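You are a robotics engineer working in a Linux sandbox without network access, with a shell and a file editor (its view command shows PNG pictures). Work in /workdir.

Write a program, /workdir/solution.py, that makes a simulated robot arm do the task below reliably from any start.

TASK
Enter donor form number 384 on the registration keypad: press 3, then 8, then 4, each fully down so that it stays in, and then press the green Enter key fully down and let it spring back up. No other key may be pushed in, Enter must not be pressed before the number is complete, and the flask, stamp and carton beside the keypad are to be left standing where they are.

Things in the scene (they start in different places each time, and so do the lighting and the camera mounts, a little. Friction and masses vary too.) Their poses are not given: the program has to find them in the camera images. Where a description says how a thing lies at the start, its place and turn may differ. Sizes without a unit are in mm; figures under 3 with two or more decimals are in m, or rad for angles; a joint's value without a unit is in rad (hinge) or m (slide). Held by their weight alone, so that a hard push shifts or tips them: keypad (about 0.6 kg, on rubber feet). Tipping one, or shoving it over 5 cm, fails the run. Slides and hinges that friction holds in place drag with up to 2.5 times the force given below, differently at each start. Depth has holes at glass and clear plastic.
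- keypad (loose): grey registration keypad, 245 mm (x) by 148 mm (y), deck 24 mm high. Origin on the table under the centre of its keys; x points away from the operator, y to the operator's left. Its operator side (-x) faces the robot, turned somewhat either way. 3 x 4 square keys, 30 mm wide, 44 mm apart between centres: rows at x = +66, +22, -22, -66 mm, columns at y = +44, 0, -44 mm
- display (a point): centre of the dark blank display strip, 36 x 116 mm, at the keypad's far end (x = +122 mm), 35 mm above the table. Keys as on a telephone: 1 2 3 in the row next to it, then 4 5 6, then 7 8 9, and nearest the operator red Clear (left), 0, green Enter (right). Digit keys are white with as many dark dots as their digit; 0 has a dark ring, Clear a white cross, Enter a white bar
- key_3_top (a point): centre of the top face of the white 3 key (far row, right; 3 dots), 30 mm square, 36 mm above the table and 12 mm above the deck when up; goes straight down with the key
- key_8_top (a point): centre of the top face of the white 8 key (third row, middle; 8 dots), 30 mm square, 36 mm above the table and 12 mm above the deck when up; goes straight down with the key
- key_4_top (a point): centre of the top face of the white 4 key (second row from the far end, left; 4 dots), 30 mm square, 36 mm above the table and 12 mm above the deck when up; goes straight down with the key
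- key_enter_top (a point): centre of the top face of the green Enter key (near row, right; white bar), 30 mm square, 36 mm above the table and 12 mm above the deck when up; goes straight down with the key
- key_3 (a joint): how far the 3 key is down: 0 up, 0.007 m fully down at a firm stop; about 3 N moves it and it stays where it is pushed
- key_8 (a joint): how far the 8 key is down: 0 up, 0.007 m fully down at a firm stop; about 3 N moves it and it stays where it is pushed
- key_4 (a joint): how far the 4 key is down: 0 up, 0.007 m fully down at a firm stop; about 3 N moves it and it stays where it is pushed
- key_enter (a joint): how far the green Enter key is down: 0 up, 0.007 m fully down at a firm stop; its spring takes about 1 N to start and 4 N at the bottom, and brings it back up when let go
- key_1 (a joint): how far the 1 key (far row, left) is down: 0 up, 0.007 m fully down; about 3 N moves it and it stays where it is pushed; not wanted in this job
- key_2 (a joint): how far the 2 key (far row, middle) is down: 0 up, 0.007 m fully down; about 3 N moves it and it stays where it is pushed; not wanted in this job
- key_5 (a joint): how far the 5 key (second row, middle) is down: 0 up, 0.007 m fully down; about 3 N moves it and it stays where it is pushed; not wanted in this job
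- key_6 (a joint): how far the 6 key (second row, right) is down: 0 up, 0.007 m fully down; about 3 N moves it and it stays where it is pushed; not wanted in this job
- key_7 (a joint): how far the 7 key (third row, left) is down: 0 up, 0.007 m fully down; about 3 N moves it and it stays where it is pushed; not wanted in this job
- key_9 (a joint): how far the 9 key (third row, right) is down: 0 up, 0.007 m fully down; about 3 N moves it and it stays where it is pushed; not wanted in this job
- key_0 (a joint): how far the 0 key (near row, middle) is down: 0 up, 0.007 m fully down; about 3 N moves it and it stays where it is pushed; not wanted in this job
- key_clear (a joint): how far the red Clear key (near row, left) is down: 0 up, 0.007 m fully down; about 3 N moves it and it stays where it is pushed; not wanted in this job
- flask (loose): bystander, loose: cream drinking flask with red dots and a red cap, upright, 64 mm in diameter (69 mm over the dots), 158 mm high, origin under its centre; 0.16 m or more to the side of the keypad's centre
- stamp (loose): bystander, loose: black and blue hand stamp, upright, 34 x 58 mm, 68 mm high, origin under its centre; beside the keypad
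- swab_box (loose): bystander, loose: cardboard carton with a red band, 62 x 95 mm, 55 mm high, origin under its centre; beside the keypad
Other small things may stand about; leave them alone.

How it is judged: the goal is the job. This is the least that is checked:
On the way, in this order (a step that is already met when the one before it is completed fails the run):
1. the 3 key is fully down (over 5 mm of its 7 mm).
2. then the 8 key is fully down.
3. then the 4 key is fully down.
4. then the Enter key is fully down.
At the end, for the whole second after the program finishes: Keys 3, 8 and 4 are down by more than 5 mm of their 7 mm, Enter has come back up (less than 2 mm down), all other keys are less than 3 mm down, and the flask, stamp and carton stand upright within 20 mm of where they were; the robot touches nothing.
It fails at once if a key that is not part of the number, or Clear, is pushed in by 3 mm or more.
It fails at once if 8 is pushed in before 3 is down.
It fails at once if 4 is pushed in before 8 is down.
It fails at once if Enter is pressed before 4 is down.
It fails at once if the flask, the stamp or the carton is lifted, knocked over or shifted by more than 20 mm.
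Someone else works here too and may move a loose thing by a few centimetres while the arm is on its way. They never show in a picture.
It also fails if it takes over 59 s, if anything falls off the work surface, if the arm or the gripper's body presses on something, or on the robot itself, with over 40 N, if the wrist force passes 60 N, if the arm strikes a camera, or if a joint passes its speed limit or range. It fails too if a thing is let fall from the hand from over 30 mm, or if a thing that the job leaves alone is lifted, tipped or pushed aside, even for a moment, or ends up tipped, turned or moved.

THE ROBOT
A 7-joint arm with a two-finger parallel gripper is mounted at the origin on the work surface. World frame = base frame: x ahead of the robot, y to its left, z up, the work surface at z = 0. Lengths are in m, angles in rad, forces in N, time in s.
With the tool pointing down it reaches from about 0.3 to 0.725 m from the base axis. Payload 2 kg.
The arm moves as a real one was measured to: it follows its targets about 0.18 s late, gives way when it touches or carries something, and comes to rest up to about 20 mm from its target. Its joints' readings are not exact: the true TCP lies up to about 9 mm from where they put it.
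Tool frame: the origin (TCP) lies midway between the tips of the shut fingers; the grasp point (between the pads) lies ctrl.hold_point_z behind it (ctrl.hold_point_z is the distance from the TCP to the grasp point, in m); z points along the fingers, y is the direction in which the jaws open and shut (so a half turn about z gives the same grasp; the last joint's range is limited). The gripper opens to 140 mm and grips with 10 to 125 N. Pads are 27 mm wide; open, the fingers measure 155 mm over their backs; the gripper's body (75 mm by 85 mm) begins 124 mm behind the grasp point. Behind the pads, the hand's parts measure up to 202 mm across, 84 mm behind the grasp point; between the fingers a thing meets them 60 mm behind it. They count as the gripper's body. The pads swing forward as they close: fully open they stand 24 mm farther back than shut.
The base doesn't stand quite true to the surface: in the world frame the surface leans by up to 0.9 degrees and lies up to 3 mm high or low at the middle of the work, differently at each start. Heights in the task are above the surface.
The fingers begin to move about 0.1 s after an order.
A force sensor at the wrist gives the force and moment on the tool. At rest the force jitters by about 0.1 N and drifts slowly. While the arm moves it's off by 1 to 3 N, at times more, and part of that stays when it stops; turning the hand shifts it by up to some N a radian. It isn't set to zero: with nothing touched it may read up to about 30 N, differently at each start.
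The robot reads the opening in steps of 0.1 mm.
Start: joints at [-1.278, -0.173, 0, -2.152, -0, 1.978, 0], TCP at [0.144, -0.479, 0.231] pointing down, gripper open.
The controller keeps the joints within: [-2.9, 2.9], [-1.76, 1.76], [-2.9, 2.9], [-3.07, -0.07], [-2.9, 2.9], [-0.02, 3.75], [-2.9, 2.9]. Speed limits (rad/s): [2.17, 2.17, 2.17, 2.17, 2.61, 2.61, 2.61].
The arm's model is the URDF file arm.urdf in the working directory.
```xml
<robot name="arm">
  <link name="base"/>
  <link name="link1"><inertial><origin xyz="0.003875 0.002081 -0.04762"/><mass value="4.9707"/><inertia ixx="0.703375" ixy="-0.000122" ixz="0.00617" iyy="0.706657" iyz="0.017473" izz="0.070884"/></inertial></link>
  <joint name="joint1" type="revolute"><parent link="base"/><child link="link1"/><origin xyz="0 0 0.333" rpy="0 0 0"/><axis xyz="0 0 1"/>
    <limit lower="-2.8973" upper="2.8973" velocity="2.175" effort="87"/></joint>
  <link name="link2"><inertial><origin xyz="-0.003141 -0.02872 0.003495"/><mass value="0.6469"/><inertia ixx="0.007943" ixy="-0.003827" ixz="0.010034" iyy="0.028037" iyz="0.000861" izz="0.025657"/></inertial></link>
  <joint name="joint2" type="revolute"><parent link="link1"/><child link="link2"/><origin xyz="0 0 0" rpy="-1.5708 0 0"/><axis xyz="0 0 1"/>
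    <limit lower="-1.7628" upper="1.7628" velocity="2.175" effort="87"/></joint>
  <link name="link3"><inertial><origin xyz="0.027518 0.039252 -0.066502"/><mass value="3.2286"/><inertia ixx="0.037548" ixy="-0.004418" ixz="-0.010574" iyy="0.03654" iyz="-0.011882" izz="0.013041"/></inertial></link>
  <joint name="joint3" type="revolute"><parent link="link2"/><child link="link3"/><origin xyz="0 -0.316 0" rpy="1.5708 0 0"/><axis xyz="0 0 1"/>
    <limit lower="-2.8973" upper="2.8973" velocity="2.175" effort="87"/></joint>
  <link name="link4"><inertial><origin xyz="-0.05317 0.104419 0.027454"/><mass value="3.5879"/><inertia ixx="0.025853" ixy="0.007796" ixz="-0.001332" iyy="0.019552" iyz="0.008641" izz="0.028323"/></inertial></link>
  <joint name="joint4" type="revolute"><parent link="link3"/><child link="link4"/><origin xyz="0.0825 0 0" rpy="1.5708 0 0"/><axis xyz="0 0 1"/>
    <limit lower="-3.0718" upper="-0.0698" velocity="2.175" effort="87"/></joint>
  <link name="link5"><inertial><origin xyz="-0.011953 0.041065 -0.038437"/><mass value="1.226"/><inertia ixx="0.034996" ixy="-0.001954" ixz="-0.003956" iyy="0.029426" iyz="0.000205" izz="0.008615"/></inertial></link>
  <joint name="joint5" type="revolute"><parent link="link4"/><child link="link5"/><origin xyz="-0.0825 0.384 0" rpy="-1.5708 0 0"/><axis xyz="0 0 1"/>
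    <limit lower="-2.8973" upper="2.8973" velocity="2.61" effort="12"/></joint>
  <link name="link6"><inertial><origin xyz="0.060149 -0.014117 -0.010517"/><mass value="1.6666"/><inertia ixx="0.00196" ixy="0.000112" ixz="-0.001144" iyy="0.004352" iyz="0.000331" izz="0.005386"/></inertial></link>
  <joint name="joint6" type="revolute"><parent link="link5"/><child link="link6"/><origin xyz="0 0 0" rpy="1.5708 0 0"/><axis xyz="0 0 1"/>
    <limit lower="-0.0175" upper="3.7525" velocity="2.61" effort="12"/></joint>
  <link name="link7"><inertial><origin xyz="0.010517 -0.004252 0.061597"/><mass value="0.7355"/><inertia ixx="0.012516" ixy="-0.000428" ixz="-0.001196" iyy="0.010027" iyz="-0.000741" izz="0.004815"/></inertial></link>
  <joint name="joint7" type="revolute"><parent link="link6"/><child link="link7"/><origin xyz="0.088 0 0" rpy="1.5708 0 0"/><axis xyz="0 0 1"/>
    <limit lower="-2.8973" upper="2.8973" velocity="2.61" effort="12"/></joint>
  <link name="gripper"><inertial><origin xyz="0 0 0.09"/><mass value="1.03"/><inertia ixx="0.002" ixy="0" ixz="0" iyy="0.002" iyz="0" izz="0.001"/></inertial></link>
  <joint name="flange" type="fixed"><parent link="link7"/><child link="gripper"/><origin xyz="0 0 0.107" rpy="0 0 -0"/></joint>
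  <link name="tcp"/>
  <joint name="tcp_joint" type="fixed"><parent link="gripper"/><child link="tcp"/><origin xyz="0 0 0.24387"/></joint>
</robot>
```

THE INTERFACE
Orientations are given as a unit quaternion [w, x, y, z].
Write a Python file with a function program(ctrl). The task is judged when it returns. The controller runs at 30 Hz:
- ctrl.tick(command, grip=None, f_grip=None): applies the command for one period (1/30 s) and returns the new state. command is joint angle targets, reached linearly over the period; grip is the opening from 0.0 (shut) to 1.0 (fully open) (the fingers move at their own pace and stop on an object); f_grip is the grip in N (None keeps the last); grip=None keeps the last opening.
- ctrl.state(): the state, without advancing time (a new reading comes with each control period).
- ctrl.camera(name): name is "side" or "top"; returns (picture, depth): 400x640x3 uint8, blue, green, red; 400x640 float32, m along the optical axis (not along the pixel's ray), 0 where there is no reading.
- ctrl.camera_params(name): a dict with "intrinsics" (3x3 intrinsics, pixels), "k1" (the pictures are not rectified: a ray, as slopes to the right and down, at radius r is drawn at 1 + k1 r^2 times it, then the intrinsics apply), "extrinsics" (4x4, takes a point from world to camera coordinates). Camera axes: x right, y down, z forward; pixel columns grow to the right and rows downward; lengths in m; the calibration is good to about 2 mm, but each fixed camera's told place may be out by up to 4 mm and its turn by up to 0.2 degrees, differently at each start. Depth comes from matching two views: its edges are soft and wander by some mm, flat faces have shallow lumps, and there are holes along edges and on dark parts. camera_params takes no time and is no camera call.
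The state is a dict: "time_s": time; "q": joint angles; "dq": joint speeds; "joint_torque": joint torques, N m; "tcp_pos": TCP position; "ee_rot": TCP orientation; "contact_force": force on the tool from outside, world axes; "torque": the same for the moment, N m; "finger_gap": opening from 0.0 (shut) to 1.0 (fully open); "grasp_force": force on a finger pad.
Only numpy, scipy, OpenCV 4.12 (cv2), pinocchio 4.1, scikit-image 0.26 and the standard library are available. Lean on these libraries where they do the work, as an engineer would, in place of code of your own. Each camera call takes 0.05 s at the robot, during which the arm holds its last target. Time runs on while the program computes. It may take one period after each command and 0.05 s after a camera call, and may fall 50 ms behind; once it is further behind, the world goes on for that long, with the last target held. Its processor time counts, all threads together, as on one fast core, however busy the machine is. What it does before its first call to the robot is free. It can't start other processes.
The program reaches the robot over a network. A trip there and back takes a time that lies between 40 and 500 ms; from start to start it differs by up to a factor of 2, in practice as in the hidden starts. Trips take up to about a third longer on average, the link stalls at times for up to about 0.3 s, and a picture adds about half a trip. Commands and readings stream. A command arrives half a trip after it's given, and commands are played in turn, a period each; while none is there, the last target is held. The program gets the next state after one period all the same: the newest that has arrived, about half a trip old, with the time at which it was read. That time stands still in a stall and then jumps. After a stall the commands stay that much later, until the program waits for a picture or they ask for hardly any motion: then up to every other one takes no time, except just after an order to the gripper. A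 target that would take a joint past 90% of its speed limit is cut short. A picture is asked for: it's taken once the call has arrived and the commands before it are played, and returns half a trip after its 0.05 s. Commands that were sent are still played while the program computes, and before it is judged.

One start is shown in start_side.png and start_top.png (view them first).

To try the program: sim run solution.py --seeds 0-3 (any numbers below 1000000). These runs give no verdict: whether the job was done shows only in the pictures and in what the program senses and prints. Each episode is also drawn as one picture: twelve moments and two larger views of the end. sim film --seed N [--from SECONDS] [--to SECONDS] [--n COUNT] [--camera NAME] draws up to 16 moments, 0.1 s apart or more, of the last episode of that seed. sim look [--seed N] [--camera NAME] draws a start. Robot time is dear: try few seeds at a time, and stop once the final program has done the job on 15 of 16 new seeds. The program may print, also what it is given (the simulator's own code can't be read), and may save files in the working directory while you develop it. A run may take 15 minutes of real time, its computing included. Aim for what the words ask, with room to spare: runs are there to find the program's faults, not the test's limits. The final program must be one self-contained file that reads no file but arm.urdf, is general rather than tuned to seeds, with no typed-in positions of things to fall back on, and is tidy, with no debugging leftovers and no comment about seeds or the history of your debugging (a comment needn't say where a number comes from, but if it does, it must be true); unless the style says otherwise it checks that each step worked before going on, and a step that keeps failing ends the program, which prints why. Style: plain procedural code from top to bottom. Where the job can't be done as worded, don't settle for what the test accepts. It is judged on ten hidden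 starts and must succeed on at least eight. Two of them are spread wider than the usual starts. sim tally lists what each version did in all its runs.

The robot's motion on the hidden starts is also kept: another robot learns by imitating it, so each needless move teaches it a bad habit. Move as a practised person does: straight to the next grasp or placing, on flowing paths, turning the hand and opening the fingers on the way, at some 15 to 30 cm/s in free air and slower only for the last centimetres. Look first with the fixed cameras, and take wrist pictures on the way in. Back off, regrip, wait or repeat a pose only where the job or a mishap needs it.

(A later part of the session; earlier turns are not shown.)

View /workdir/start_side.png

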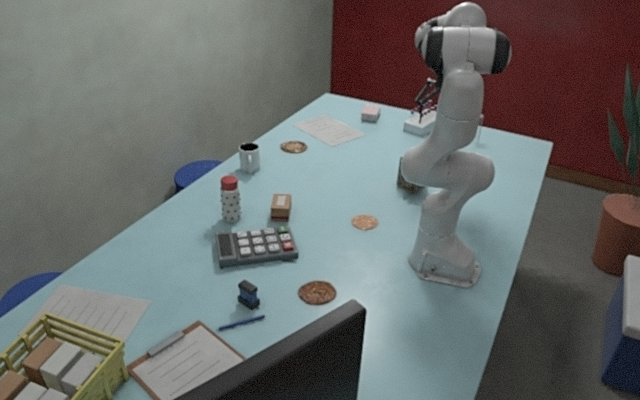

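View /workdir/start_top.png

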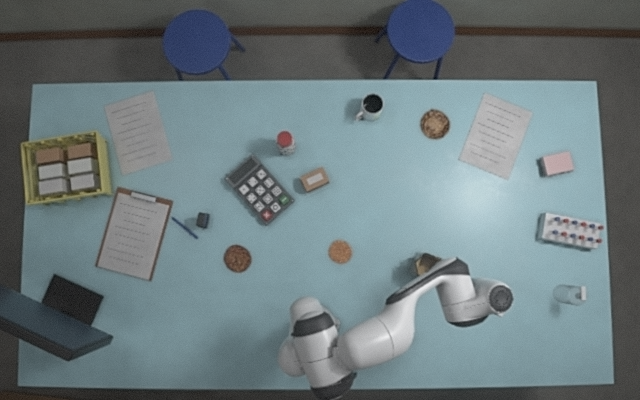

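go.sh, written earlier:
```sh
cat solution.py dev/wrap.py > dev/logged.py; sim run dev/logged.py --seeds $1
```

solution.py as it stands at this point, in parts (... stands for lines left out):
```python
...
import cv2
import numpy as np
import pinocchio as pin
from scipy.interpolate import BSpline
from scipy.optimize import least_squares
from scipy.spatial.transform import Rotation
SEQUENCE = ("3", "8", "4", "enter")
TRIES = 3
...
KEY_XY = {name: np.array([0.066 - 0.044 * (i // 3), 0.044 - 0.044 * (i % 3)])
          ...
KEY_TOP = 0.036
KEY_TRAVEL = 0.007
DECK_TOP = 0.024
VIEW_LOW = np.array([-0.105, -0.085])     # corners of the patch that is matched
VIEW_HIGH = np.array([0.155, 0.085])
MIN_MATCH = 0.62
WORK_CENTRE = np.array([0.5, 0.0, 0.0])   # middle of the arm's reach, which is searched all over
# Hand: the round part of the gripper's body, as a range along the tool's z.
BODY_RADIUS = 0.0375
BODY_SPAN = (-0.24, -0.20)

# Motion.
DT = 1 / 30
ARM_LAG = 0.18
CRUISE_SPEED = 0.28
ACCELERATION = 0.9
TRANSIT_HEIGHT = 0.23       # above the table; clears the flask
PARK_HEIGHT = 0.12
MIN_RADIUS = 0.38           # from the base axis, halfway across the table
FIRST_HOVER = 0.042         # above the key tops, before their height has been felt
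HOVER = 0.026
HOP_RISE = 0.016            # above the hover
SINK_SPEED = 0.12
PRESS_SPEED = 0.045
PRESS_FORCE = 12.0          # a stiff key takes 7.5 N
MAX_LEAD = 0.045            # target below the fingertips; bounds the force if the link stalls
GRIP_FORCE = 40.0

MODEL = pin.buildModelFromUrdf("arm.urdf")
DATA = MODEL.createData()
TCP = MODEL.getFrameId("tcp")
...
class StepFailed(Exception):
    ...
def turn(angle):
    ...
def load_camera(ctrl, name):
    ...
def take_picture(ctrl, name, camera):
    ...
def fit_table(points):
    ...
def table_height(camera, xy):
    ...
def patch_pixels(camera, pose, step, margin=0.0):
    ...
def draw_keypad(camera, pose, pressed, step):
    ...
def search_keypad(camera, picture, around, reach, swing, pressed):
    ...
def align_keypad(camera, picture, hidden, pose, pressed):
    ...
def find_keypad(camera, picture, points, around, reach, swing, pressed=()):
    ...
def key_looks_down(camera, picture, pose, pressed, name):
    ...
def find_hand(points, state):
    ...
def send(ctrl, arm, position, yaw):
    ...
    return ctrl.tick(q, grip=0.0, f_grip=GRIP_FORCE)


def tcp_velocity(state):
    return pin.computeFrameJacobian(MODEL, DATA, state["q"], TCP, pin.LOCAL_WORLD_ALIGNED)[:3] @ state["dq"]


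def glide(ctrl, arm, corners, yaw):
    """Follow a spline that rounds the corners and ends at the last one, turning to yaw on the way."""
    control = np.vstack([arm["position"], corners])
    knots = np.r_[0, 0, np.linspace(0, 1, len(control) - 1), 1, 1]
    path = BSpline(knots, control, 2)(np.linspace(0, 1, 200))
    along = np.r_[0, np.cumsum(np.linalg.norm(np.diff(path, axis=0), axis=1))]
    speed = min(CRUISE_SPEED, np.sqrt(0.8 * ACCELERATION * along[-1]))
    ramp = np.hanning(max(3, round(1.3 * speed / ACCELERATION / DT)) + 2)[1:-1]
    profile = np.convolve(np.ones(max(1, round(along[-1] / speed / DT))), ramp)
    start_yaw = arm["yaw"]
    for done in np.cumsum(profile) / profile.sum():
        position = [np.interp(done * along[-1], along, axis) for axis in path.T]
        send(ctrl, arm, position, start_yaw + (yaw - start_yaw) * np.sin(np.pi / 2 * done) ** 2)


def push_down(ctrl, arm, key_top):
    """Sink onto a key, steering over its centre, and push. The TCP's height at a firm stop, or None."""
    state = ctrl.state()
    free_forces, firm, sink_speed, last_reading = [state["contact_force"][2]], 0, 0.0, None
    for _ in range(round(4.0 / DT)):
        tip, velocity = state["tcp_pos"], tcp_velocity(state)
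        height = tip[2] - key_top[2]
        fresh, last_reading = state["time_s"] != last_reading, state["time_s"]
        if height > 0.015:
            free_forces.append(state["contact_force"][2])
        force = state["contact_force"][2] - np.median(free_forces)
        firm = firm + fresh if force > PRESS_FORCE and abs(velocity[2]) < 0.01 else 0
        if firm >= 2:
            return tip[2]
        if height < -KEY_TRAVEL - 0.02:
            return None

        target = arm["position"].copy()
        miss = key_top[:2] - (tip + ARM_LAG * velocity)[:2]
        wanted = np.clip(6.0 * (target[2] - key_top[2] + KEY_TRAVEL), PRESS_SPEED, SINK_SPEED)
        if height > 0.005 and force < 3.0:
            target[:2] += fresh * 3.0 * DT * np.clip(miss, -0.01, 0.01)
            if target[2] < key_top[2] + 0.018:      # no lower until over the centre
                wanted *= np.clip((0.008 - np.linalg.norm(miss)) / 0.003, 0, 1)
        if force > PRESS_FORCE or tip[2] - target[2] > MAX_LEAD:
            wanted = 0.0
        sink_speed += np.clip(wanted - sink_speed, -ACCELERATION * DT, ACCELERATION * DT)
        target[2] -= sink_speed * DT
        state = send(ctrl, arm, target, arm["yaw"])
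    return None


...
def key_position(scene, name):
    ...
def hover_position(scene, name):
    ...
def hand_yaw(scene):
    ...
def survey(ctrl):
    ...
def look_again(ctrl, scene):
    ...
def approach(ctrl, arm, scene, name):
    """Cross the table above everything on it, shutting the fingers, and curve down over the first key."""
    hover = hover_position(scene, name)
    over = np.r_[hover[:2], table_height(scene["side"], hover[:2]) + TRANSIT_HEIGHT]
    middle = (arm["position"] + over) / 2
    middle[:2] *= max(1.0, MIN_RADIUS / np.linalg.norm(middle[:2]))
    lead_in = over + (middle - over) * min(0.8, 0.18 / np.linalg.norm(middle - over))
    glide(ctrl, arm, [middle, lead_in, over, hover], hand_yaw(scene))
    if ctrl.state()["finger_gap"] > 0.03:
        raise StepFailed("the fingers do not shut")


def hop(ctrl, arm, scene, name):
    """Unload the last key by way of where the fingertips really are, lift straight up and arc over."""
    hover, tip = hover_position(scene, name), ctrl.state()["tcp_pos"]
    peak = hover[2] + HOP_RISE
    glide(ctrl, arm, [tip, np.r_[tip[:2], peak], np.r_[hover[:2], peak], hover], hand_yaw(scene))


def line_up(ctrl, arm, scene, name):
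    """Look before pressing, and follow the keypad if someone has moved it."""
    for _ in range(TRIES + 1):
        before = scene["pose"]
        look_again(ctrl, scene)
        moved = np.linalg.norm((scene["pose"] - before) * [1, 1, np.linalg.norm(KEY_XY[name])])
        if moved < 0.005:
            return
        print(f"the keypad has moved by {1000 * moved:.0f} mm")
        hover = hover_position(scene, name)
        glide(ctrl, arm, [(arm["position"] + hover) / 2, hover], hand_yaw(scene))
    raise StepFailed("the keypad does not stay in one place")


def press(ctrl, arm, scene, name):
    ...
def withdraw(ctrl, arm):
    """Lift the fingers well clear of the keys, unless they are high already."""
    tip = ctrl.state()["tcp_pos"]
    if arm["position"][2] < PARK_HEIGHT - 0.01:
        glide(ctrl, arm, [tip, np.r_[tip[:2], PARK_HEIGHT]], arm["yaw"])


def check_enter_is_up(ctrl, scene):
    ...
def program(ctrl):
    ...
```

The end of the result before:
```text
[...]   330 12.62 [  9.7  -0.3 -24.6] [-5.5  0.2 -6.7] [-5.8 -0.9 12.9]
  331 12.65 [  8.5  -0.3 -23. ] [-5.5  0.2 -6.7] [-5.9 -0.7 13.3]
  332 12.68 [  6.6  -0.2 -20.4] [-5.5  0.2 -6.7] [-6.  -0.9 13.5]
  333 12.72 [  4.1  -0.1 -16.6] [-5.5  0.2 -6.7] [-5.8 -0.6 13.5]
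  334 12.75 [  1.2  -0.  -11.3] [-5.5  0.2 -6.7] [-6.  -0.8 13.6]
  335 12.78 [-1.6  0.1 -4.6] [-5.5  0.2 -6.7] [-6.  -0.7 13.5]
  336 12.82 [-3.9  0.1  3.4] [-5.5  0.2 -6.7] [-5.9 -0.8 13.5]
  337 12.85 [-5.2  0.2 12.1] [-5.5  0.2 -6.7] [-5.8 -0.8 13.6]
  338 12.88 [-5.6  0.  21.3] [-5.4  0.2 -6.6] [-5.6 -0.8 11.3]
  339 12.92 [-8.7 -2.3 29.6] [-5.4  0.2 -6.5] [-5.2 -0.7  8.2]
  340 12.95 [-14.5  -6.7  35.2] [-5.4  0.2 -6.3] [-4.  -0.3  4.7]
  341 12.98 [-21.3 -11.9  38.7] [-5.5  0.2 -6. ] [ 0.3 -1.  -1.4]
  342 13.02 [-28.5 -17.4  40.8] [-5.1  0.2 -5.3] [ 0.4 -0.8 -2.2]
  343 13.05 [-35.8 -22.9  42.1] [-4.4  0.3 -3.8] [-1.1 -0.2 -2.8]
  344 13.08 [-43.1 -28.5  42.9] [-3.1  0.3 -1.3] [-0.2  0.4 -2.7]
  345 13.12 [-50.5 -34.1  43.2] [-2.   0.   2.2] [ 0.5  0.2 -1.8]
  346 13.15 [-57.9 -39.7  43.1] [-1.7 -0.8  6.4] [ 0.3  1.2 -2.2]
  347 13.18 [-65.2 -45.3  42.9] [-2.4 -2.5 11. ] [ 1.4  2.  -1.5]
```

```bash
cd /workdir; cat > dev/id.py <<'E'
import pickle,glob,sys,time; sys.path.insert(0,'.')
from solution import *
np.set_printoptions(precision=1,suppress=True,linewidth=220)
def fk(q): pin.framesForwardKinematics(MODEL,DATA,q); return DATA.oMf[TCP].translation.copy()
# radial/tangential error of the tip against the (delayed) command, while sinking steadily just above the key
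for f in sorted(glob.glob('data/r_*')):
    L=pickle.load(open(f,'rb')); out=[]
    for e in L['ev']:
        if e[0]!='push_down': continue
        k=e[4]; r=k[:2]/np.linalg.norm(k[:2]); B=np.array([r,[-r[1],r[0]]])
        q,s=L['log'][e[2]-1]; s0=L['log'][e[1]][1]; q0=L['log'][e[1]-1][0]
        out.append('%s/%s/%s'%(B@(s0['tcp_pos']-fk(q0))[:2]*1e3,B@(fk(q)-k)[:2]*1e3,B@(s['tcp_pos']-k)[:2]*1e3))
    print('r=%.2f'%np.linalg.norm(k[:2]),'  '.join(out))
X=[];Y=[]
for f in sorted(glob.glob('data/r_*')):
    L=pickle.load(open(f,'rb')); Q=np.array([l[0] for l in L['log']]); S=[l[1] for l in L['log']]
    cuts=[p[1] for p in L['pics']]; f0=S[0]['contact_force']
    best=None
    for d in range(2,9):
        x=[];y=[]
        for i in range(10,len(Q)):
            s=S[i]
            if any(c-1<i<c+d+2 for c in cuts) or np.linalg.norm(s['contact_force']-f0)>3.5: continue
            x.append(np.r_[s['dq'][[1,3,5]],np.tanh(s['dq'][[1,3,5]]/.01),1]); y.append((Q[i-d]-s['q'])[[1,3,5]])
        x=np.array(x);y=np.array(y); c=np.linalg.lstsq(x,y,rcond=None)[0]; r=np.median(abs(y-x@c))
        if best is None or r<best[0]: best=(r,d,c)
    print(best[1],'res %.1f'%(best[0]*1e3),'lag',np.diag(best[2][:3])*1e3,'fric',*(best[2][3:6].T*1e3),'bias',best[2][6]*1e3)
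E
python dev/id.py
```

```text
r=0.53 [-4.1 -1.5]/[4.3 2.9]/[-1.1 -0.5]  [6.6 0.8]/[ 4.1 -0. ]/[ 0.2 -0. ]  [-2.4  1.7]/[12.8  0.9]/[ 2.5 -2. ]  [ 3.2 -4.7]/[4.3 2.1]/[-0.6  0. ]
r=0.57 [-5.8 -0.6]/[ 9.7 -1.4]/[-3.  1.]  [7.9 2.1]/[ 3.5 -2.4]/[-0.2  0. ]  [2.3 3.4]/[9.  1.2]/[-0.6 -1.4]  [ 5.1 -7.3]/[4.2 0.1]/[-2.1  1. ]
r=0.52 [-5.4 -1.2]/[5.4 1.4]/[-0.7 -0.1]  [-0.6  8.2]/[5.2 1. ]/[-1.3 -1.8]  [-6.7  1.8]/[11.2 -2.6]/[-2.2  0.3]  [-1.5 -2.1]/[6.5 4.1]/[-2.4 -0.7]
r=0.52 [-4.8 -1. ]/[7.8 3.7]/[ 0. -1.]  [1.1 5.6]/[ 4.  -0.1]/[-1.4 -0.3]  [-5.9 -1.3]/[11.5  3.5]/[-0.2 -0.6]  [ 0.3 -0.5]/[4.8 0.9]/[-1.  -0.5]
r=0.42 [-4.6 -1.8]/[5.8 2.8]/[-1.4  1.3]  [-0.4  1.1]/[ 3.7 -0.6]/[0.2 0.2]  [-5.7  1. ]/[12.7 -1. ]/[0.1 0.1]  [-1.9 -1.9]/[3.6 2. ]/[-0.4 -0.5]
r=0.49 [-5.6 -2.2]/[5.4 1.6]/[-1.   0.4]  [-0.3  7.7]/[4.8 0.4]/[-1.5 -1.6]  [-6.5 -0.3]/[11.7  0.6]/[-2.5 -0.4]  [ 0.5 -3.1]/[5.2 3.6]/[-0.6 -0.1]
r=0.49 [-4.3 -1. ]/[6.  1.5]/[-3.1  0.2]  [2.7 3. ]/[ 3.6 -0.6]/[-0.7  0. ]  [-5.1  1.4]/[11.9 -1.2]/[-1.9 -0.6]  [ 0.5 -2.7]/[3.5 2.1]/[-0.9 -0.7]
r=0.52 [-4.3 -1. ]/[2.8 0.9]/[0.3 0.1]  [ 3.  -2.1]/[2.8 3.2]/[-0.2 -0.6]  [-4.   4.6]/[11.6  0. ]/[-3.3 -1.6]  [ 0.9 -6.3]/[2.4 2. ]/[-2.  -0.4]
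r=0.48 [-8.7 -0.5]/[12.9  2. ]/[-4.3  2.1]  [2.  2.9]/[ 4. -1.]/[-0.9  0.1]  [6.9 0.1]/[3.5 0.2]/[-6.4 -0.5]  [-5.9 -0.1]/[10.6 -1.2]/[-5.4  0.6]  [ 0.4 -2.9]/[3.8 2.5]/[-1.  -0.6]
r=0.46 [-9.5  0.2]/[13.6  3.2]/[-0.7  1.5]  [-0.6  5.8]/[ 5.  -0.7]/[-1.   0.3]  [6.1 0.3]/[ 3.7 -0.2]/[-7.8 -0.4]  [-6.5 -3.1]/[12.1  4.1]/[-2.2 -0.2]  [-0.8  1.9]/[ 5.2 -2.6]/[-0.6  0.6]
7 res 5.2 lag [126.6  81.1  16. ] fric [11.1  8.5  2.3] [ 5.4 13.1 -5.6] [ 4.2 -4.9 20.3] bias [-15.5  -6.9   0.7]
7 res 4.8 lag [97.6 79.7 45.1] fric [10.8  7.1  1.2] [ 6.1 10.2 -7.5] [ 9.8 -1.4 14.7] bias [-13.3  -3.4  -3.8]
7 res 4.6 lag [ 85.2 158.1  29.1] fric [14.4  4.6 -3.4] [  7.3   6.8 -12.8] [ 7.9 -1.2 19.7] bias [-15.5  -7.3   3.2]
8 res 4.9 lag [ 71.1 127.  -11.6] fric [15.   6.4  8.2] [ 7.7 12.4 -5. ] [ 5.6 -6.1 23.7] bias [-13.8  -5.9   3.1]
8 res 4.8 lag [57.5 88.6 54.2] fric [14.   9.   1.9] [ 9.5 11.3 -5.9] [ 0.4 -2.3 19.8] bias [-15.8  -4.4  -1.2]
7 res 5.5 lag [ 87.6 105.4  68.2] fric [11.6  9.6 -1.7] [ 6.7 10.4 -8.7] [ 8.6  1.8 14.1] bias [-12.5  -3.6   1.2]
6 res 17.1 lag [446.3  -5.1  60.4] fric [  7.6  11.4 -11.6] [ 11.3   5.8 -12.5] [-2.9  7.4 10.7] bias [15.7 18.5  4.3]
8 res 4.2 lag [ 75.9 103.5  34.6] fric [13.8 10.1 -0.2] [10.6 12.  -7.7] [-0.9 -3.4 18.9] bias [-12.8  -4.8   0.6]
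6 res 8.9 lag [203.7  71.1  68.6] fric [12.2 16.  -0.6] [13.7 15.7 -0.1] [-4.3 -0.3  7.3] bias [-7.8 -3.1  7.2]
8 res 5.3 lag [110.8  57.1  26.6] fric [9.2 5.1 5.6] [ 8.4  9.4 -2.1] [-1.6 -3.  18.1] bias [-15.7  -6.2   2.9]
```

```bash
cd /workdir; python - <<'E'
s=open('solution.py').read()
def rep(a,b):
    global s
    assert s.count(a)==1,a
    s=s.replace(a,b)
rep('''def glide(ctrl''','''def carry_through(start, goal):
    """Joint friction stops the arm short when it reaches outward, so aim a little beyond such a goal."""
    radius = np.linalg.norm(goal[:2])
    extra = np.clip(0.3 * (radius - np.linalg.norm(start[:2])), 0, 0.006)
    return np.r_[goal[:2] * (1 + extra / radius), goal[2]]


def glide(ctrl''')
rep('''    hover, tip = hover_position(scene, name), ctrl.state()["tcp_pos"]
''','''    tip = ctrl.state()["tcp_pos"]
    hover = carry_through(tip, hover_position(scene, name))
''')
rep('''        hover = hover_position(scene, name)
        glide(ctrl, arm, [(arm''','''        hover = carry_through(arm["position"], hover_position(scene, name))
        glide(ctrl, arm, [(arm''')
rep("SINK_SPEED = 0.12","SINK_SPEED = 0.10")
rep("np.clip(6.0 * (target[2]","np.clip(4.5 * (target[2]")
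open('solution.py','w').write(s)
E
bash dev/go.sh 12-15 | grep -v drawn; python dev/chk.py 4; python dev/id.py | grep r= | tail -4
cat > dev/sp.py <<'E'
import pickle,glob,sys; sys.path.insert(0,'.')
from solution import *
A=np.full((900,1500,3),255,'u1')
for j,f in enumerate(sorted(glob.glob('data/r_*'))[-3:]):
    L=pickle.load(open(f,'rb')); S=[l[1] for l in L['log']]; t=np.array([s['time_s'] for s in S])
    for y,c in ((np.array([np.linalg.norm(tcp_velocity(s)) for s in S])*800,(0,0,0)),(np.array([s['tcp_pos'][2] for s in S])*1000,(255,0,0)),(np.array([s['contact_force'][2]-S[0]['contact_force'][2] for s in S])*8,(0,0,255))):
        cv2.polylines(A,[np.c_[t*90,280+300*j-y].astype('i4')],False,c)
    for k in range(17): cv2.line(A,(k*90,280+300*j),(k*90,290+300*j),(0,0,0))
cv2.imwrite('data/sp.png',A)
E
python dev/sp.py
```

View /workdir/data/sp.png

```text
seed 12: ran (15.74 s, 0.3 s of it while the program computed)
  peaks (forces smoothed over 0.04 s; joint_speed as a share of its limit): {'wrist_N': 20.69, 'joint_speed': 0.42}
  printed:
    key 3: down, stop +0.8 mm from the expected height
    key 8: down, stop -0.2 mm from the expected height
    key 4: down, stop +0.5 mm from the expected height
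    key enter: down, stop -0.8 mm from the expected height
    entered 384
seed 13: ran (14.83 s, 0.3 s of it while the program computed)
  peaks (forces smoothed over 0.04 s; joint_speed as a share of its limit): {'wrist_N': 19.92, 'joint_speed': 0.41}
  printed:
    key 3: down, stop +1.3 mm from the expected height
    key 8: down, stop -0.7 mm from the expected height
    key 4: down, stop +0.6 mm from the expected height
    key enter: down, stop -1.3 mm from the expected height
    entered 384
seed 14: ran (15.66 s, 0.33 s of it while the program computed)
  peaks (forces smoothed over 0.04 s; joint_speed as a share of its limit): {'wrist_N': 20.72, 'joint_speed': 0.48}
  printed:
    key 3: down, stop +2.9 mm from the expected height
    key 8: down, stop -0.7 mm from the expected height
    key 4: down, stop +0.3 mm from the expected height
    key enter: down, stop -0.5 mm from the expected height
    entered 384
seed 15: ran (15.79 s, 0.28 s of it while the program computed)
  peaks (forces smoothed over 0.04 s; joint_speed as a share of its limit): {'wrist_N': 21.14, 'joint_speed': 0.45}
  printed:
    key 3: down, stop +4.2 mm from the expected height
    key 8: down, stop -0.5 mm from the expected height
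    key 4: down, stop +0.4 mm from the expected height
    key enter: down, stop -0.9 mm from the expected height
    entered 384
4 run
data/r_1799215275172.pkl pose [603.1 -75.6 483. ] lost 0 moves ['7', '0', '0', '0', '1', '0'] hand [-1.7  2. ]
   servo miss [-1.6  1.3] [-0.4  0.6] [-3.1 -0.9] [-0.6 -1. ] ticks [40, 34, 35, 35]
   key depth 1:-0.5 2:-0.5 3:6.5 4:5.0 5:0.0 6:-0.5 7:-0.5 8:6.0 9:0.0 clear:-0.5 0:-0.5 enter:-0.5

data/r_1799215278130.pkl pose [ 418.1  280.5 -330. ] lost 0 moves ['1', '0', '0', '0', '0', '0'] hand [-2.4  4.5]
   servo miss [-1.1  1.4] [-0.7  0.5] [-1.6 -0.1] [ 1.1 -0.6] ticks [37, 33, 33, 29]
   key depth 1:0.0 2:0.0 3:7.0 4:6.0 5:0.0 6:0.0 7:0.0 8:5.5 9:0.5 clear:0.0 0:0.0 enter:0.5

data/r_1799215279447.pkl pose [549.1 234.1 -47.2] lost 0 moves ['2', '0', '0', '1', '1', '0'] hand [-5.1 -2.9]
   servo miss [-2.5 -1.4] [-1.3 -1. ] [-3.  -1.9] [-0.3  0.1] ticks [35, 35, 35, 34]
   key depth 1:0.0 2:0.0 3:7.0 4:6.5 5:0.0 6:0.0 7:0.0 8:5.5 9:0.5 clear:0.0 0:0.5 enter:0.5

data/r_1799215280859.pkl pose [ 598.3   28.3 -228.3] lost 0 moves ['12', '0', '0', '1', '1', '0'] hand [-4.3 -3.2]
   servo miss [-1.  -0.2] [-0.6 -1.2] [-3.4  0. ] [-0.8 -0.3] ticks [38, 36, 30, 34]
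   key depth 1:0.0 2:0.5 3:6.5 4:6.0 5:1.0 6:0.5 7:0.5 8:5.5 9:0.5 clear:0.5 0:0.5 enter:0.5

r=0.58 [-3.4 -1. ]/[ 5.4 -0.7]/[-1.8  1.1]  [5.5 0.7]/[ 2.4 -1.3]/[-0.5  0.6]  [-2.2  5. ]/[ 9.1 -0.1]/[-3.  -1.1]  [-1.2 -8.3]/[3.2 2.1]/[-0.3 -1.1]
r=0.43 [-4.8 -0.1]/[ 4. -4.]/[-0.4  1.8]  [-1.5  5.8]/[ 3.6 -2. ]/[-0.3  0.8]  [-5.   1.9]/[ 6.7 -3. ]/[-1.3  0.8]  [-1.1 -1.7]/[3.2 3. ]/[ 0.5 -1.1]
r=0.52 [-5.3 -0.9]/[8.1 2.1]/[-2.8 -0.6]  [1.5 7. ]/[ 4.3 -0. ]/[-1.6 -0.4]  [-6.4 -1.1]/[7.7 0.9]/[-3.5 -0.4]  [1.4 0. ]/[ 4.8 -0. ]/[-0.3  0.2]
r=0.53 [-4.8 -0.9]/[4.1 2.3]/[-1.  -0.3]  [4.  5.5]/[ 3.8 -0. ]/[-0.7 -1.1]  [-6.2 -0.2]/[ 8.5 -0.9]/[-3.4  0.4]  [ 2.5 -2.3]/[4.2 2.4]/[-0.8 -0.3]
```

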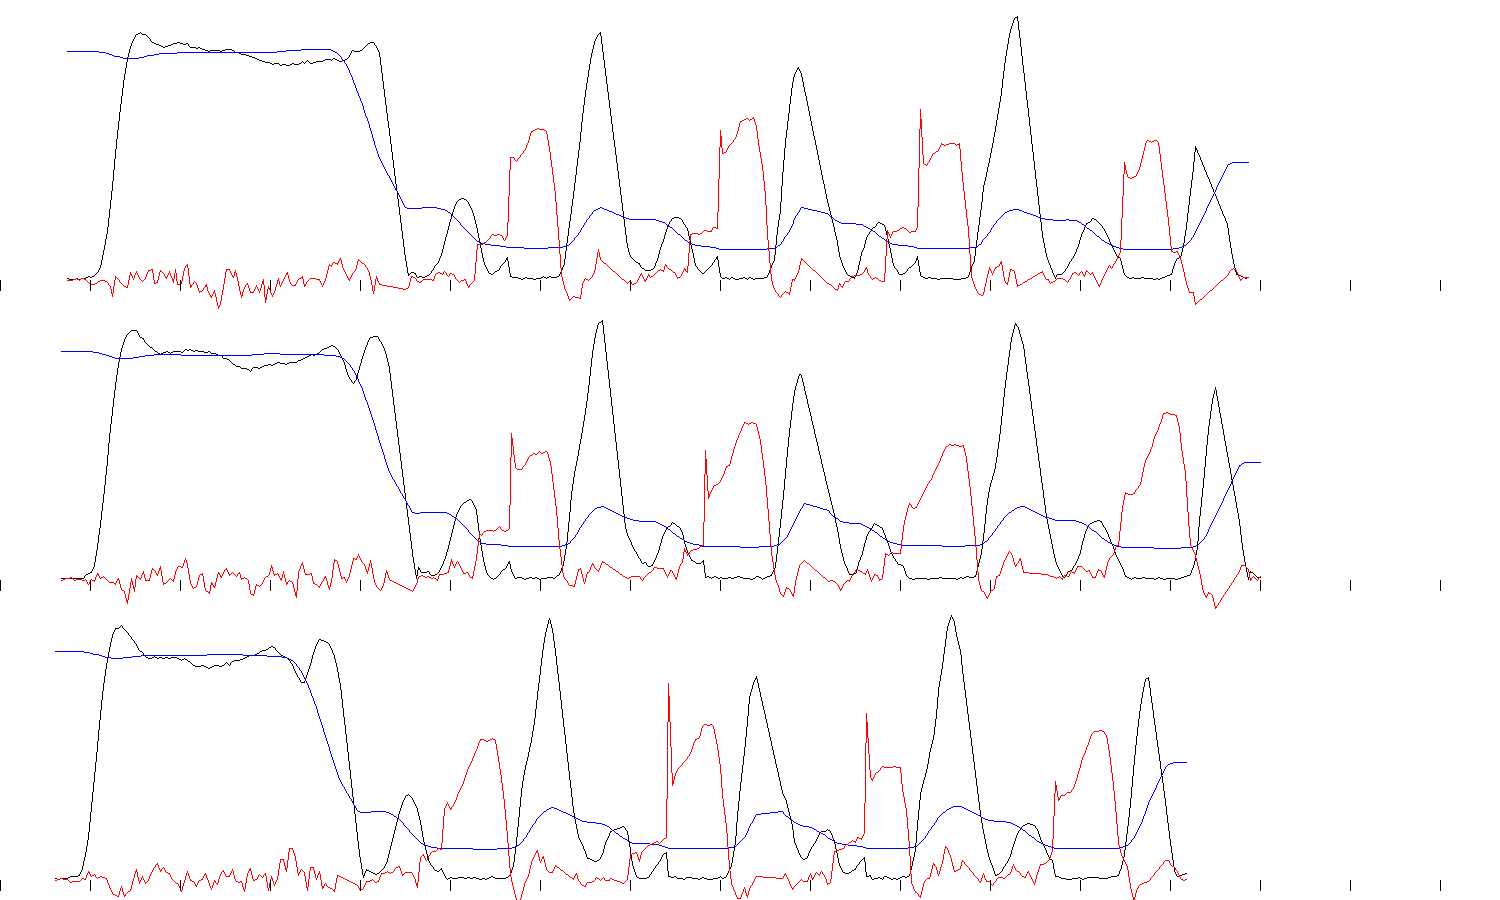

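```bash
cd /workdir; sed -i 's/^CRUISE_SPEED = 0.28/CRUISE_SPEED = 0.26/' solution.py; cat solution.py; awk 'length>120' solution.py
```

```text
"""Enter 3, 8, 4 and Enter on the registration keypad with the tips of the shut fingers.

The top camera finds the keypad. Over each key the side camera, which the arm does not block,
finds it again. Over the first key that camera also measures the hand, so that the errors of its
mount and of the joint readings cancel. Each key is pushed until the wrist feels its stop.
"""
import cv2
import numpy as np
import pinocchio as pin
from scipy.interpolate import BSpline
from scipy.optimize import least_squares
from scipy.spatial.transform import Rotation

SEQUENCE = ("3", "8", "4", "enter")
TRIES = 3

# Keypad, in its own frame. A pose is (x, y, yaw).
KEY_XY = {name: np.array([0.066 - 0.044 * (i // 3), 0.044 - 0.044 * (i % 3)])
          for i, name in enumerate("1 2 3 4 5 6 7 8 9 clear 0 enter".split())}
KEY_TOP = 0.036
KEY_TRAVEL = 0.007
DECK_TOP = 0.024
VIEW_LOW = np.array([-0.105, -0.085])     # corners of the patch that is matched
VIEW_HIGH = np.array([0.155, 0.085])
MIN_MATCH = 0.62
WORK_CENTRE = np.array([0.5, 0.0, 0.0])   # middle of the arm's reach, which is searched all over

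# Hand: the round part of the gripper's body, as a range along the tool's z.
BODY_RADIUS = 0.0375
BODY_SPAN = (-0.24, -0.20)

# Motion.
DT = 1 / 30
ARM_LAG = 0.18
CRUISE_SPEED = 0.26
ACCELERATION = 0.9
TRANSIT_HEIGHT = 0.23       # above the table; clears the flask
PARK_HEIGHT = 0.12
MIN_RADIUS = 0.38           # from the base axis, halfway across the table
FIRST_HOVER = 0.042         # above the key tops, before their height has been felt
HOVER = 0.026
HOP_RISE = 0.016            # above the hover
SINK_SPEED = 0.10
PRESS_SPEED = 0.045
PRESS_FORCE = 12.0          # a stiff key takes 7.5 N
MAX_LEAD = 0.045            # target below the fingertips; bounds the force if the link stalls
GRIP_FORCE = 40.0

MODEL = pin.buildModelFromUrdf("arm.urdf")
DATA = MODEL.createData()
TCP = MODEL.getFrameId("tcp")
cv2.setNumThreads(1)


class StepFailed(Exception):
    """A step kept failing; the message says why."""


# ---------------------------------------------------------------- cameras

def turn(angle):
    return np.array([[np.cos(angle), -np.sin(angle)], [np.sin(angle), np.cos(angle)]])


def load_camera(ctrl, name):
    """Calibration of a camera, with each pixel's ray in world axes."""
    params = ctrl.camera_params(name)
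    matrix, k1 = params["intrinsics"], params["k1"]
    rot, shift = params["extrinsics"][:3, :3], params["extrinsics"][:3, 3]
    slopes, _ = cv2.initInverseRectificationMap(
        matrix, np.array([k1, 0, 0, 0]), None, np.eye(3), (640, 400), cv2.CV_32FC2)
    rays = cv2.transform(slopes, rot.T)
    return {"matrix": matrix, "k1": k1, "rot": rot, "eye": -rot.T @ shift, "rays": rays}


def take_picture(ctrl, name, camera):
    """The colour picture and each pixel's world point (the camera's own place where there is no depth)."""
    picture, depth = ctrl.camera(name)
    return picture, camera["rays"] * depth[..., None] + camera["eye"].astype(np.float32)


def fit_table(points):
    """The work surface as (a, b, c) in z = a x + b y + c."""
    points = points[::3, ::3].reshape(-1, 3).astype(float)
    points = points[(abs(points[:, 0] - 0.5) < 0.3) & (abs(points[:, 1]) < 0.45) & (abs(points[:, 2]) < 0.025)]
    basis = np.c_[points[:, :2], np.ones(len(points))]
    inliers = np.ones(len(points), bool)
    for _ in range(4):
        plane = np.linalg.lstsq(basis[inliers], points[inliers, 2], rcond=None)[0]
        inliers = abs(basis @ plane - points[:, 2]) < 0.01
    return plane


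def table_height(camera, xy):
    return xy @ camera["table"][:2] + camera["table"][2]


def patch_pixels(camera, pose, step, margin=0.0):
    """Where in the picture each cell of a grid on the plane of the key tops is seen."""
    low, high = VIEW_LOW - margin, VIEW_HIGH + margin
    grid = np.dstack(np.meshgrid(*(np.arange(a, b + step / 2, step) for a, b in zip(low, high))))
    xy = grid @ turn(pose[2]).T + pose[:2]
    seen = (np.dstack([xy, table_height(camera, xy) + KEY_TOP]) - camera["eye"]) @ camera["rot"].T
    slopes = seen[..., :2] / seen[..., 2:]
    slopes *= 1 + camera["k1"] * (slopes ** 2).sum(-1, keepdims=True)
    return (slopes * np.diag(camera["matrix"])[:2] + camera["matrix"][:2, 2]).astype(np.float32)


def draw_keypad(camera, pose, pressed, step):
    """How the keypad at this pose should look on the grid of patch_pixels."""
    eye_xy = (camera["eye"][:2] - pose[:2]) @ turn(pose[2])
    eye_z = camera["eye"][2] - table_height(camera, pose[:2])
    # Boxes, bottom up: centre, size, lower and upper height, colour (blue, green, red).
    boxes = [((0.0255, 0), (0.245, 0.148), 0, DECK_TOP, (85, 85, 85)),
             ((0.122, 0), (0.052, 0.148), DECK_TOP, 0.034, (95, 95, 95)),
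             ((0.122, 0), (0.036, 0.116), 0.034, 0.035, (40, 40, 40))]
    for name in sorted(KEY_XY, key=lambda key: key not in pressed):
        colour = {"clear": (80, 80, 165), "enter": (85, 135, 75)}.get(name, (185, 185, 185))
        boxes.append((KEY_XY[name], (0.029, 0.029), DECK_TOP, KEY_TOP - KEY_TRAVEL * (name in pressed), colour))

    fine = 3
    columns, rows = np.floor((VIEW_HIGH - VIEW_LOW) / step + 1.5 - 1e-6).astype(int)
    drawing = np.empty((rows * fine, columns * fine, 3), np.uint8)
    drawing[:] = (160, 155, 125)
    for centre, size, bottom, top, colour in boxes:
        corners = centre + np.array([[1, 1], [1, -1], [-1, -1], [-1, 1]]) * size / 2
        on_plane = np.vstack([eye_xy + (corners - eye_xy) * (eye_z - KEY_TOP) / (eye_z - z) for z in (bottom, top)])
        outline = np.round(16 * ((on_plane - VIEW_LOW) / step * fine + (fine - 1) / 2)).astype(np.int32)
        cv2.fillConvexPoly(drawing, cv2.convexHull(outline), [0.7 * c for c in colour], shift=4)
        cv2.fillConvexPoly(drawing, outline[4:], colour, shift=4)
    drawing = cv2.resize(drawing, (columns, rows), interpolation=cv2.INTER_AREA)
    return cv2.GaussianBlur(drawing, (0, 0), 0.003 / step)


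def search_keypad(camera, picture, around, reach, swing, pressed):
    """A rough pose: slide the drawing over the picture at a range of yaws."""
    step, best, pose = 0.005, -np.inf, around
    for yaw in around[2] + np.linspace(-swing, swing, 2 * round(swing / 0.15) + 1):
        trial = np.r_[around[:2], yaw]
        patch = cv2.remap(picture, patch_pixels(camera, trial, step, reach), None, cv2.INTER_LINEAR)
        scores = cv2.matchTemplate(patch, draw_keypad(camera, trial, pressed, step), cv2.TM_CCOEFF_NORMED)
        _, score, _, cell = cv2.minMaxLoc(scores)
        if score > best:
            best, pose = score, np.r_[around[:2] + turn(yaw) @ (np.array(cell) * step - reach), yaw]
    return pose


def align_keypad(camera, picture, hidden, pose, pressed):
    """Refine a pose, leaving out the patch's rim and the hidden pixels. Returns the correlation and the pose."""
    step, rim = 0.002, 8
    grey = cv2.cvtColor(picture, cv2.COLOR_BGR2GRAY)
    for _ in range(2):
        pixels = patch_pixels(camera, pose, step)
        usable = np.pad(1 - cv2.remap(hidden, pixels, None, cv2.INTER_NEAREST)[rim:-rim, rim:-rim], rim)
        drawing = cv2.cvtColor(draw_keypad(camera, pose, pressed, step), cv2.COLOR_BGR2GRAY)
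        try:
            match, warp = cv2.findTransformECC(
                drawing, cv2.remap(grey, pixels, None, cv2.INTER_LINEAR), np.eye(2, 3, dtype=np.float32),
                cv2.MOTION_EUCLIDEAN, (cv2.TERM_CRITERIA_COUNT | cv2.TERM_CRITERIA_EPS, 20, 1e-4), usable, 1)
        except cv2.error:       # the alignment did not converge
            return 0.0, pose
        shift = VIEW_LOW + warp[:, 2] * step - warp[:, :2] @ VIEW_LOW
        pose = pose + np.r_[turn(pose[2]) @ shift, np.arctan2(warp[1, 0], warp[0, 0])]
    return match, pose


def find_keypad(camera, picture, points, around, reach, swing, pressed=()):
    """The keypad's pose within reach and swing of the pose `around`, or None if it isn't seen."""
    tall = (points[..., 2] > KEY_TOP + 0.03).astype(np.uint8)
    hidden = cv2.dilate(cv2.morphologyEx(tall, cv2.MORPH_OPEN, np.ones((3, 3))), np.ones((3, 3)))
    blanked = picture.copy()
    blanked[hidden > 0] = 115
    starts = [search_keypad(camera, blanked, around, reach, swing, pressed)]
    # With much of the keypad hidden the search could slip by a key, so `around` competes with it.
    if np.linalg.norm(starts[0][:2] - around[:2]) > 0.015:
        starts.append(around)
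    match, pose = max((align_keypad(camera, picture, hidden, start, pressed) for start in starts),
                      key=lambda fit: fit[0])
    return pose if match > MIN_MATCH else None


def key_looks_down(camera, picture, pose, pressed, name):
    """Whether the picture around a key is more like the drawing with it down than with it up."""
    step = 0.002
    patch = cv2.remap(picture, patch_pixels(camera, pose, step), None, cv2.INTER_LINEAR)
    centre, size = tuple((KEY_XY[name] - VIEW_LOW) / step), (23, 23)
    seen = cv2.getRectSubPix(patch, size, centre)
    up, down = (cv2.getRectSubPix(draw_keypad(camera, pose, keys, step), size, centre)
                for keys in (set(pressed) - {name}, set(pressed) | {name}))
    return cv2.matchTemplate(seen, down, cv2.TM_CCOEFF_NORMED).item() \
        > cv2.matchTemplate(seen, up, cv2.TM_CCOEFF_NORMED).item()


def find_hand(points, state):
    """Where the camera sees the hand less where the joints put it, as (x, y), or None if it isn't seen."""
    rot = Rotation.from_quat(state["ee_rot"], scalar_first=True).as_matrix()
    level = abs(points[..., 2] - state["tcp_pos"][2] + np.mean(BODY_SPAN)) < 0.03
    local = (points[level] - state["tcp_pos"]) @ rot
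    ring = local[(local[:, 2] > BODY_SPAN[0]) & (local[:, 2] < BODY_SPAN[1])
                 & (np.hypot(local[:, 0], local[:, 1]) < BODY_RADIUS + 0.025), :2]
    if len(ring) < 80:
        return None
    fit = least_squares(lambda centre: np.linalg.norm(ring - centre, axis=1) - BODY_RADIUS, [0.0, 0.0],
                        loss="cauchy", f_scale=0.003, ftol=1e-3)
    if np.median(abs(fit.fun)) > 0.005 or np.linalg.norm(fit.x) > 0.022:
        return None
    return rot[:2, :2] @ fit.x


# ---------------------------------------------------------------- arm

def send(ctrl, arm, position, yaw):
    """Command the shut fingers, pointing down, to a position for one period."""
    goal = np.array([[np.cos(yaw), np.sin(yaw), 0], [np.sin(yaw), -np.cos(yaw), 0], [0, 0, -1]])
    q = arm["q"].copy()
    for _ in range(3):
        jacobian = pin.computeFrameJacobian(MODEL, DATA, q, TCP, pin.LOCAL_WORLD_ALIGNED)
        tool = pin.updateFramePlacement(MODEL, DATA, TCP)
        error = np.r_[position - tool.translation, pin.log3(goal @ tool.rotation.T), -q[2]]
        q += np.linalg.solve(np.vstack([jacobian, np.eye(7)[2]]), error)    # joint 3 stays at zero
    if np.any(q < MODEL.lowerPositionLimit + 0.03) or np.any(q > MODEL.upperPositionLimit - 0.03) \
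            or np.max(abs(q - arm["q"])) > 1.9 * DT:
        raise StepFailed(f"the arm cannot reach {np.round(position, 3)}")
    arm.update(q=q, position=np.array(position), yaw=yaw)
    return ctrl.tick(q, grip=0.0, f_grip=GRIP_FORCE)


def tcp_velocity(state):
    return pin.computeFrameJacobian(MODEL, DATA, state["q"], TCP, pin.LOCAL_WORLD_ALIGNED)[:3] @ state["dq"]


def carry_through(start, goal):
    """Joint friction stops the arm short when it reaches outward, so aim a little beyond such a goal."""
    radius = np.linalg.norm(goal[:2])
    extra = np.clip(0.3 * (radius - np.linalg.norm(start[:2])), 0, 0.006)
    return np.r_[goal[:2] * (1 + extra / radius), goal[2]]


def glide(ctrl, arm, corners, yaw):
    """Follow a spline that rounds the corners and ends at the last one, turning to yaw on the way."""
    control = np.vstack([arm["position"], corners])
    knots = np.r_[0, 0, np.linspace(0, 1, len(control) - 1), 1, 1]
    path = BSpline(knots, control, 2)(np.linspace(0, 1, 200))
    along = np.r_[0, np.cumsum(np.linalg.norm(np.diff(path, axis=0), axis=1))]
    speed = min(CRUISE_SPEED, np.sqrt(0.8 * ACCELERATION * along[-1]))
    ramp = np.hanning(max(3, round(1.3 * speed / ACCELERATION / DT)) + 2)[1:-1]
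    profile = np.convolve(np.ones(max(1, round(along[-1] / speed / DT))), ramp)
    start_yaw = arm["yaw"]
    for done in np.cumsum(profile) / profile.sum():
        position = [np.interp(done * along[-1], along, axis) for axis in path.T]
        send(ctrl, arm, position, start_yaw + (yaw - start_yaw) * np.sin(np.pi / 2 * done) ** 2)


def push_down(ctrl, arm, key_top):
    """Sink onto a key, steering over its centre, and push. The TCP's height at a firm stop, or None."""
    state = ctrl.state()
    free_forces, firm, sink_speed, last_reading = [state["contact_force"][2]], 0, 0.0, None
    for _ in range(round(4.0 / DT)):
        tip, velocity = state["tcp_pos"], tcp_velocity(state)
        height = tip[2] - key_top[2]
        fresh, last_reading = state["time_s"] != last_reading, state["time_s"]
        if height > 0.015:
            free_forces.append(state["contact_force"][2])
        force = state["contact_force"][2] - np.median(free_forces)
        firm = firm + fresh if force > PRESS_FORCE and abs(velocity[2]) < 0.01 else 0
        if firm >= 2:
            return tip[2]
        if height < -KEY_TRAVEL - 0.02:
            return None

        target = arm["position"].copy()
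        miss = key_top[:2] - (tip + ARM_LAG * velocity)[:2]
        wanted = np.clip(4.5 * (target[2] - key_top[2] + KEY_TRAVEL), PRESS_SPEED, SINK_SPEED)
        if height > 0.005 and force < 3.0:
            target[:2] += fresh * 3.0 * DT * np.clip(miss, -0.01, 0.01)
            if target[2] < key_top[2] + 0.018:      # no lower until over the centre
                wanted *= np.clip((0.008 - np.linalg.norm(miss)) / 0.003, 0, 1)
        if force > PRESS_FORCE or tip[2] - target[2] > MAX_LEAD:
            wanted = 0.0
        sink_speed += np.clip(wanted - sink_speed, -ACCELERATION * DT, ACCELERATION * DT)
        target[2] -= sink_speed * DT
        state = send(ctrl, arm, target, arm["yaw"])
    return None


# ---------------------------------------------------------------- the job

def key_position(scene, name):
    """The centre of a key's top when up, as the joint readings would put it."""
    xy = scene["pose"][:2] + turn(scene["pose"][2]) @ KEY_XY[name]
    return np.r_[xy - scene["hand_offset"], table_height(scene["side"], xy) + KEY_TOP + scene["height_offset"]]


def hover_position(scene, name):
    return key_position(scene, name) + [0, 0, HOVER if scene["pressed"] else FIRST_HOVER]


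def hand_yaw(scene):
    return scene["pose"][2] + scene["hand_turn"]


def survey(ctrl):
    """Find the table and the keypad with both cameras before moving."""
    top, side = load_camera(ctrl, "top"), load_camera(ctrl, "side")
    for _ in range(TRIES):
        picture, points = take_picture(ctrl, "top", top)
        top["table"] = fit_table(points)
        from_top = find_keypad(top, picture, points, WORK_CENTRE, reach=0.42, swing=2.1)
        if from_top is None:
            continue
        picture, points = take_picture(ctrl, "side", side)
        side["table"] = fit_table(points)
        from_side = find_keypad(side, picture, points, from_top, reach=0.06, swing=0.15)
        if from_side is not None:
            break
    else:
        raise StepFailed("the cameras do not find the keypad")

    # Jaws along the keypad's length keep the wide knuckles away from the things beside it.
    # Of the two ways to do that, take the nearer unless it brings joint 7 close to its limit.
    joint7 = np.arctan2(from_side[1], from_side[0]) - from_side[2] + np.pi / 2
    # Until the hand has been seen and a key felt, go halfway between the two cameras.
    return {"side": side, "pose": from_side, "pressed": [],
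            "hand_turn": -np.pi / 2 if joint7 < 2.3 else np.pi / 2,
            "hand_offset": np.clip((from_side - from_top)[:2] / 2, -0.006, 0.006), "hand_seen": False,
            "height_offset": (table_height(top, from_top[:2]) - table_height(side, from_top[:2])) / 2}


def look_again(ctrl, scene):
    """Update the keypad's pose from a side picture, and return the picture."""
    for _ in range(TRIES):
        picture, points = take_picture(ctrl, "side", scene["side"])
        state = ctrl.state()
        # The picture is a little older than the reading, so this needs a hand that has come straight down.
        if not scene["hand_seen"]:
            scene["hand_seen"] = True
            offset = find_hand(points, state)
            if offset is None:
                print("the hand is not seen; relying on the joint readings")
            else:
                scene["hand_offset"] += 0.8 * (offset - scene["hand_offset"])
        pose = find_keypad(scene["side"], picture, points, scene["pose"],
                           reach=0.08, swing=0.45, pressed=scene["pressed"])
        if pose is not None:
            scene["pose"] = pose
            return picture
    raise StepFailed("the side camera has lost the keypad")


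def approach(ctrl, arm, scene, name):
    """Cross the table above everything on it, shutting the fingers, and curve down over the first key."""
    hover = hover_position(scene, name)
    over = np.r_[hover[:2], table_height(scene["side"], hover[:2]) + TRANSIT_HEIGHT]
    middle = (arm["position"] + over) / 2
    middle[:2] *= max(1.0, MIN_RADIUS / np.linalg.norm(middle[:2]))
    lead_in = over + (middle - over) * min(0.8, 0.18 / np.linalg.norm(middle - over))
    glide(ctrl, arm, [middle, lead_in, over, hover], hand_yaw(scene))
    if ctrl.state()["finger_gap"] > 0.03:
        raise StepFailed("the fingers do not shut")


def hop(ctrl, arm, scene, name):
    """Unload the last key by way of where the fingertips really are, lift straight up and arc over."""
    tip = ctrl.state()["tcp_pos"]
    hover = carry_through(tip, hover_position(scene, name))
    peak = hover[2] + HOP_RISE
    glide(ctrl, arm, [tip, np.r_[tip[:2], peak], np.r_[hover[:2], peak], hover], hand_yaw(scene))


def line_up(ctrl, arm, scene, name):
    """Look before pressing, and follow the keypad if someone has moved it."""
    for _ in range(TRIES + 1):
        before = scene["pose"]
        look_again(ctrl, scene)
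        moved = np.linalg.norm((scene["pose"] - before) * [1, 1, np.linalg.norm(KEY_XY[name])])
        if moved < 0.005:
            return
        print(f"the keypad has moved by {1000 * moved:.0f} mm")
        hover = carry_through(arm["position"], hover_position(scene, name))
        glide(ctrl, arm, [(arm["position"] + hover) / 2, hover], hand_yaw(scene))
    raise StepFailed("the keypad does not stay in one place")


def press(ctrl, arm, scene, name):
    """Press one key to its stop, starting from above it."""
    for attempt in range(TRIES):
        if attempt:
            hop(ctrl, arm, scene, name)
        line_up(ctrl, arm, scene, name)
        key_top = key_position(scene, name)
        stop = push_down(ctrl, arm, key_top)
        if stop is None:
            print(f"key {name}: felt no stop")
            continue
        # The first key's stop fixes the height, and the others' must agree with it.
        error = stop - (key_top[2] - KEY_TRAVEL)
        if abs(error) < (0.004 if scene["pressed"] else 0.018):
            print(f"key {name}: down, stop {1000 * error:+.1f} mm from the expected height")
            scene["height_offset"] += error
            if name != "enter":
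                scene["pressed"].append(name)
            return
        print(f"key {name}: held up {1000 * error:+.1f} mm from the expected height")
    raise StepFailed(f"key {name} does not go fully down")


def withdraw(ctrl, arm):
    """Lift the fingers well clear of the keys, unless they are high already."""
    tip = ctrl.state()["tcp_pos"]
    if arm["position"][2] < PARK_HEIGHT - 0.01:
        glide(ctrl, arm, [tip, np.r_[tip[:2], PARK_HEIGHT]], arm["yaw"])


def check_enter_is_up(ctrl, scene):
    for _ in range(TRIES):
        picture = look_again(ctrl, scene)
        if not key_looks_down(scene["side"], picture, scene["pose"], scene["pressed"], "enter"):
            return
    raise StepFailed("Enter does not look as if it has sprung back")


def program(ctrl):
    state = ctrl.state()
    tool_x = Rotation.from_quat(state["ee_rot"], scalar_first=True).as_matrix()[:, 0]
    arm = {"q": np.array(state["q"]), "position": np.array(state["tcp_pos"]),
           "yaw": np.arctan2(tool_x[1], tool_x[0])}
    try:
        scene = survey(ctrl)
        approach(ctrl, arm, scene, SEQUENCE[0])
        press(ctrl, arm, scene, SEQUENCE[0])
        for name in SEQUENCE[1:]:
            hop(ctrl, arm, scene, name)
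            press(ctrl, arm, scene, name)
        withdraw(ctrl, arm)
        check_enter_is_up(ctrl, scene)
        print("entered 384")
    except StepFailed as reason:
        print(f"stopped: {reason}")
        withdraw(ctrl, arm)
```

```bash
cd /workdir; sed -i 's|np.floor((VIEW_HIGH - VIEW_LOW) / step + 1.5 - 1e-6).astype(int)|np.round((VIEW_HIGH - VIEW_LOW) / step).astype(int) + 1|' solution.py
cat > dev/sweep.py <<'E'
import sys; sys.path.insert(0,'.')
from solution import *
q0=np.array([-1.278,-.1675,0,-2.151,0,1.978,0]); fails=0;n=0; vmax=0; q7=0
for r in (.38,.45,.55,.62,.66):
  for b in np.radians([-45,-25,0,25,45]):
    for rel in np.radians([-85,-60,-41,-20,0,30,60,85]):
        pose=np.array([r*np.cos(b),r*np.sin(b),b+rel]); Q=[q0]
        sc=dict(side=dict(table=np.zeros(3)),pose=pose,pressed=[],hand_turn=-np.pi/2 if np.pi/2-rel<2.3 else np.pi/2,hand_offset=np.zeros(2),height_offset=0)
        arm=dict(q=q0,position=np.array([.1442,-.4785,.2286]),yaw=-1.278)
        class C:
            def tick(s,q,**k): Q.append(q)
            def state(s): return dict(finger_gap=0,tcp_pos=arm['position']+[0,0,.001])
        n+=1
        try:
            approach(C(),arm,sc,'3')
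            for k in SEQUENCE[1:]: hop(C(),arm,sc,k)
            Q=np.array(Q); vmax=max(vmax,abs(np.diff(Q,axis=0)).max()*30); q7=max(q7,abs(Q[:,6]).max())
        except StepFailed as e: fails+=1; print(r,round(np.degrees(b)),round(np.degrees(rel)),'key3 r=%.3f'%np.linalg.norm(key_position(sc,'3')[:2]),e)
print(fails,n,vmax,q7)
E
python dev/sweep.py
```

```text
0.38 -45 -41 key3 r=0.408 the arm cannot reach [ 0.18  -0.419  0.229]
0.38 -45 -20 key3 r=0.432 the arm cannot reach [ 0.2   -0.413  0.229]
0.38 -45 0 key3 r=0.448 the arm cannot reach [ 0.251 -0.378  0.23 ]
0.38 -25 -41 key3 r=0.408 the arm cannot reach [ 0.25  -0.343  0.229]
0.45 -45 -41 key3 r=0.477 the arm cannot reach [ 0.194 -0.445  0.229]
0.45 -45 -20 key3 r=0.501 the arm cannot reach [ 0.221 -0.44   0.229]
0.45 -25 -41 key3 r=0.477 the arm cannot reach [ 0.317 -0.333  0.23 ]
0.55 -45 -41 key3 r=0.576 the arm cannot reach [ 0.223 -0.471  0.229]
0.55 -45 -20 key3 r=0.600 the arm cannot reach [ 0.283 -0.472  0.229]
0.62 -45 -41 key3 r=0.645 the arm cannot reach [ 0.264 -0.492  0.229]
0.66 -45 -41 key3 r=0.685 the arm cannot reach [ 0.289 -0.508  0.229]
11 200 1.842723124714768 2.3304796248542448
```

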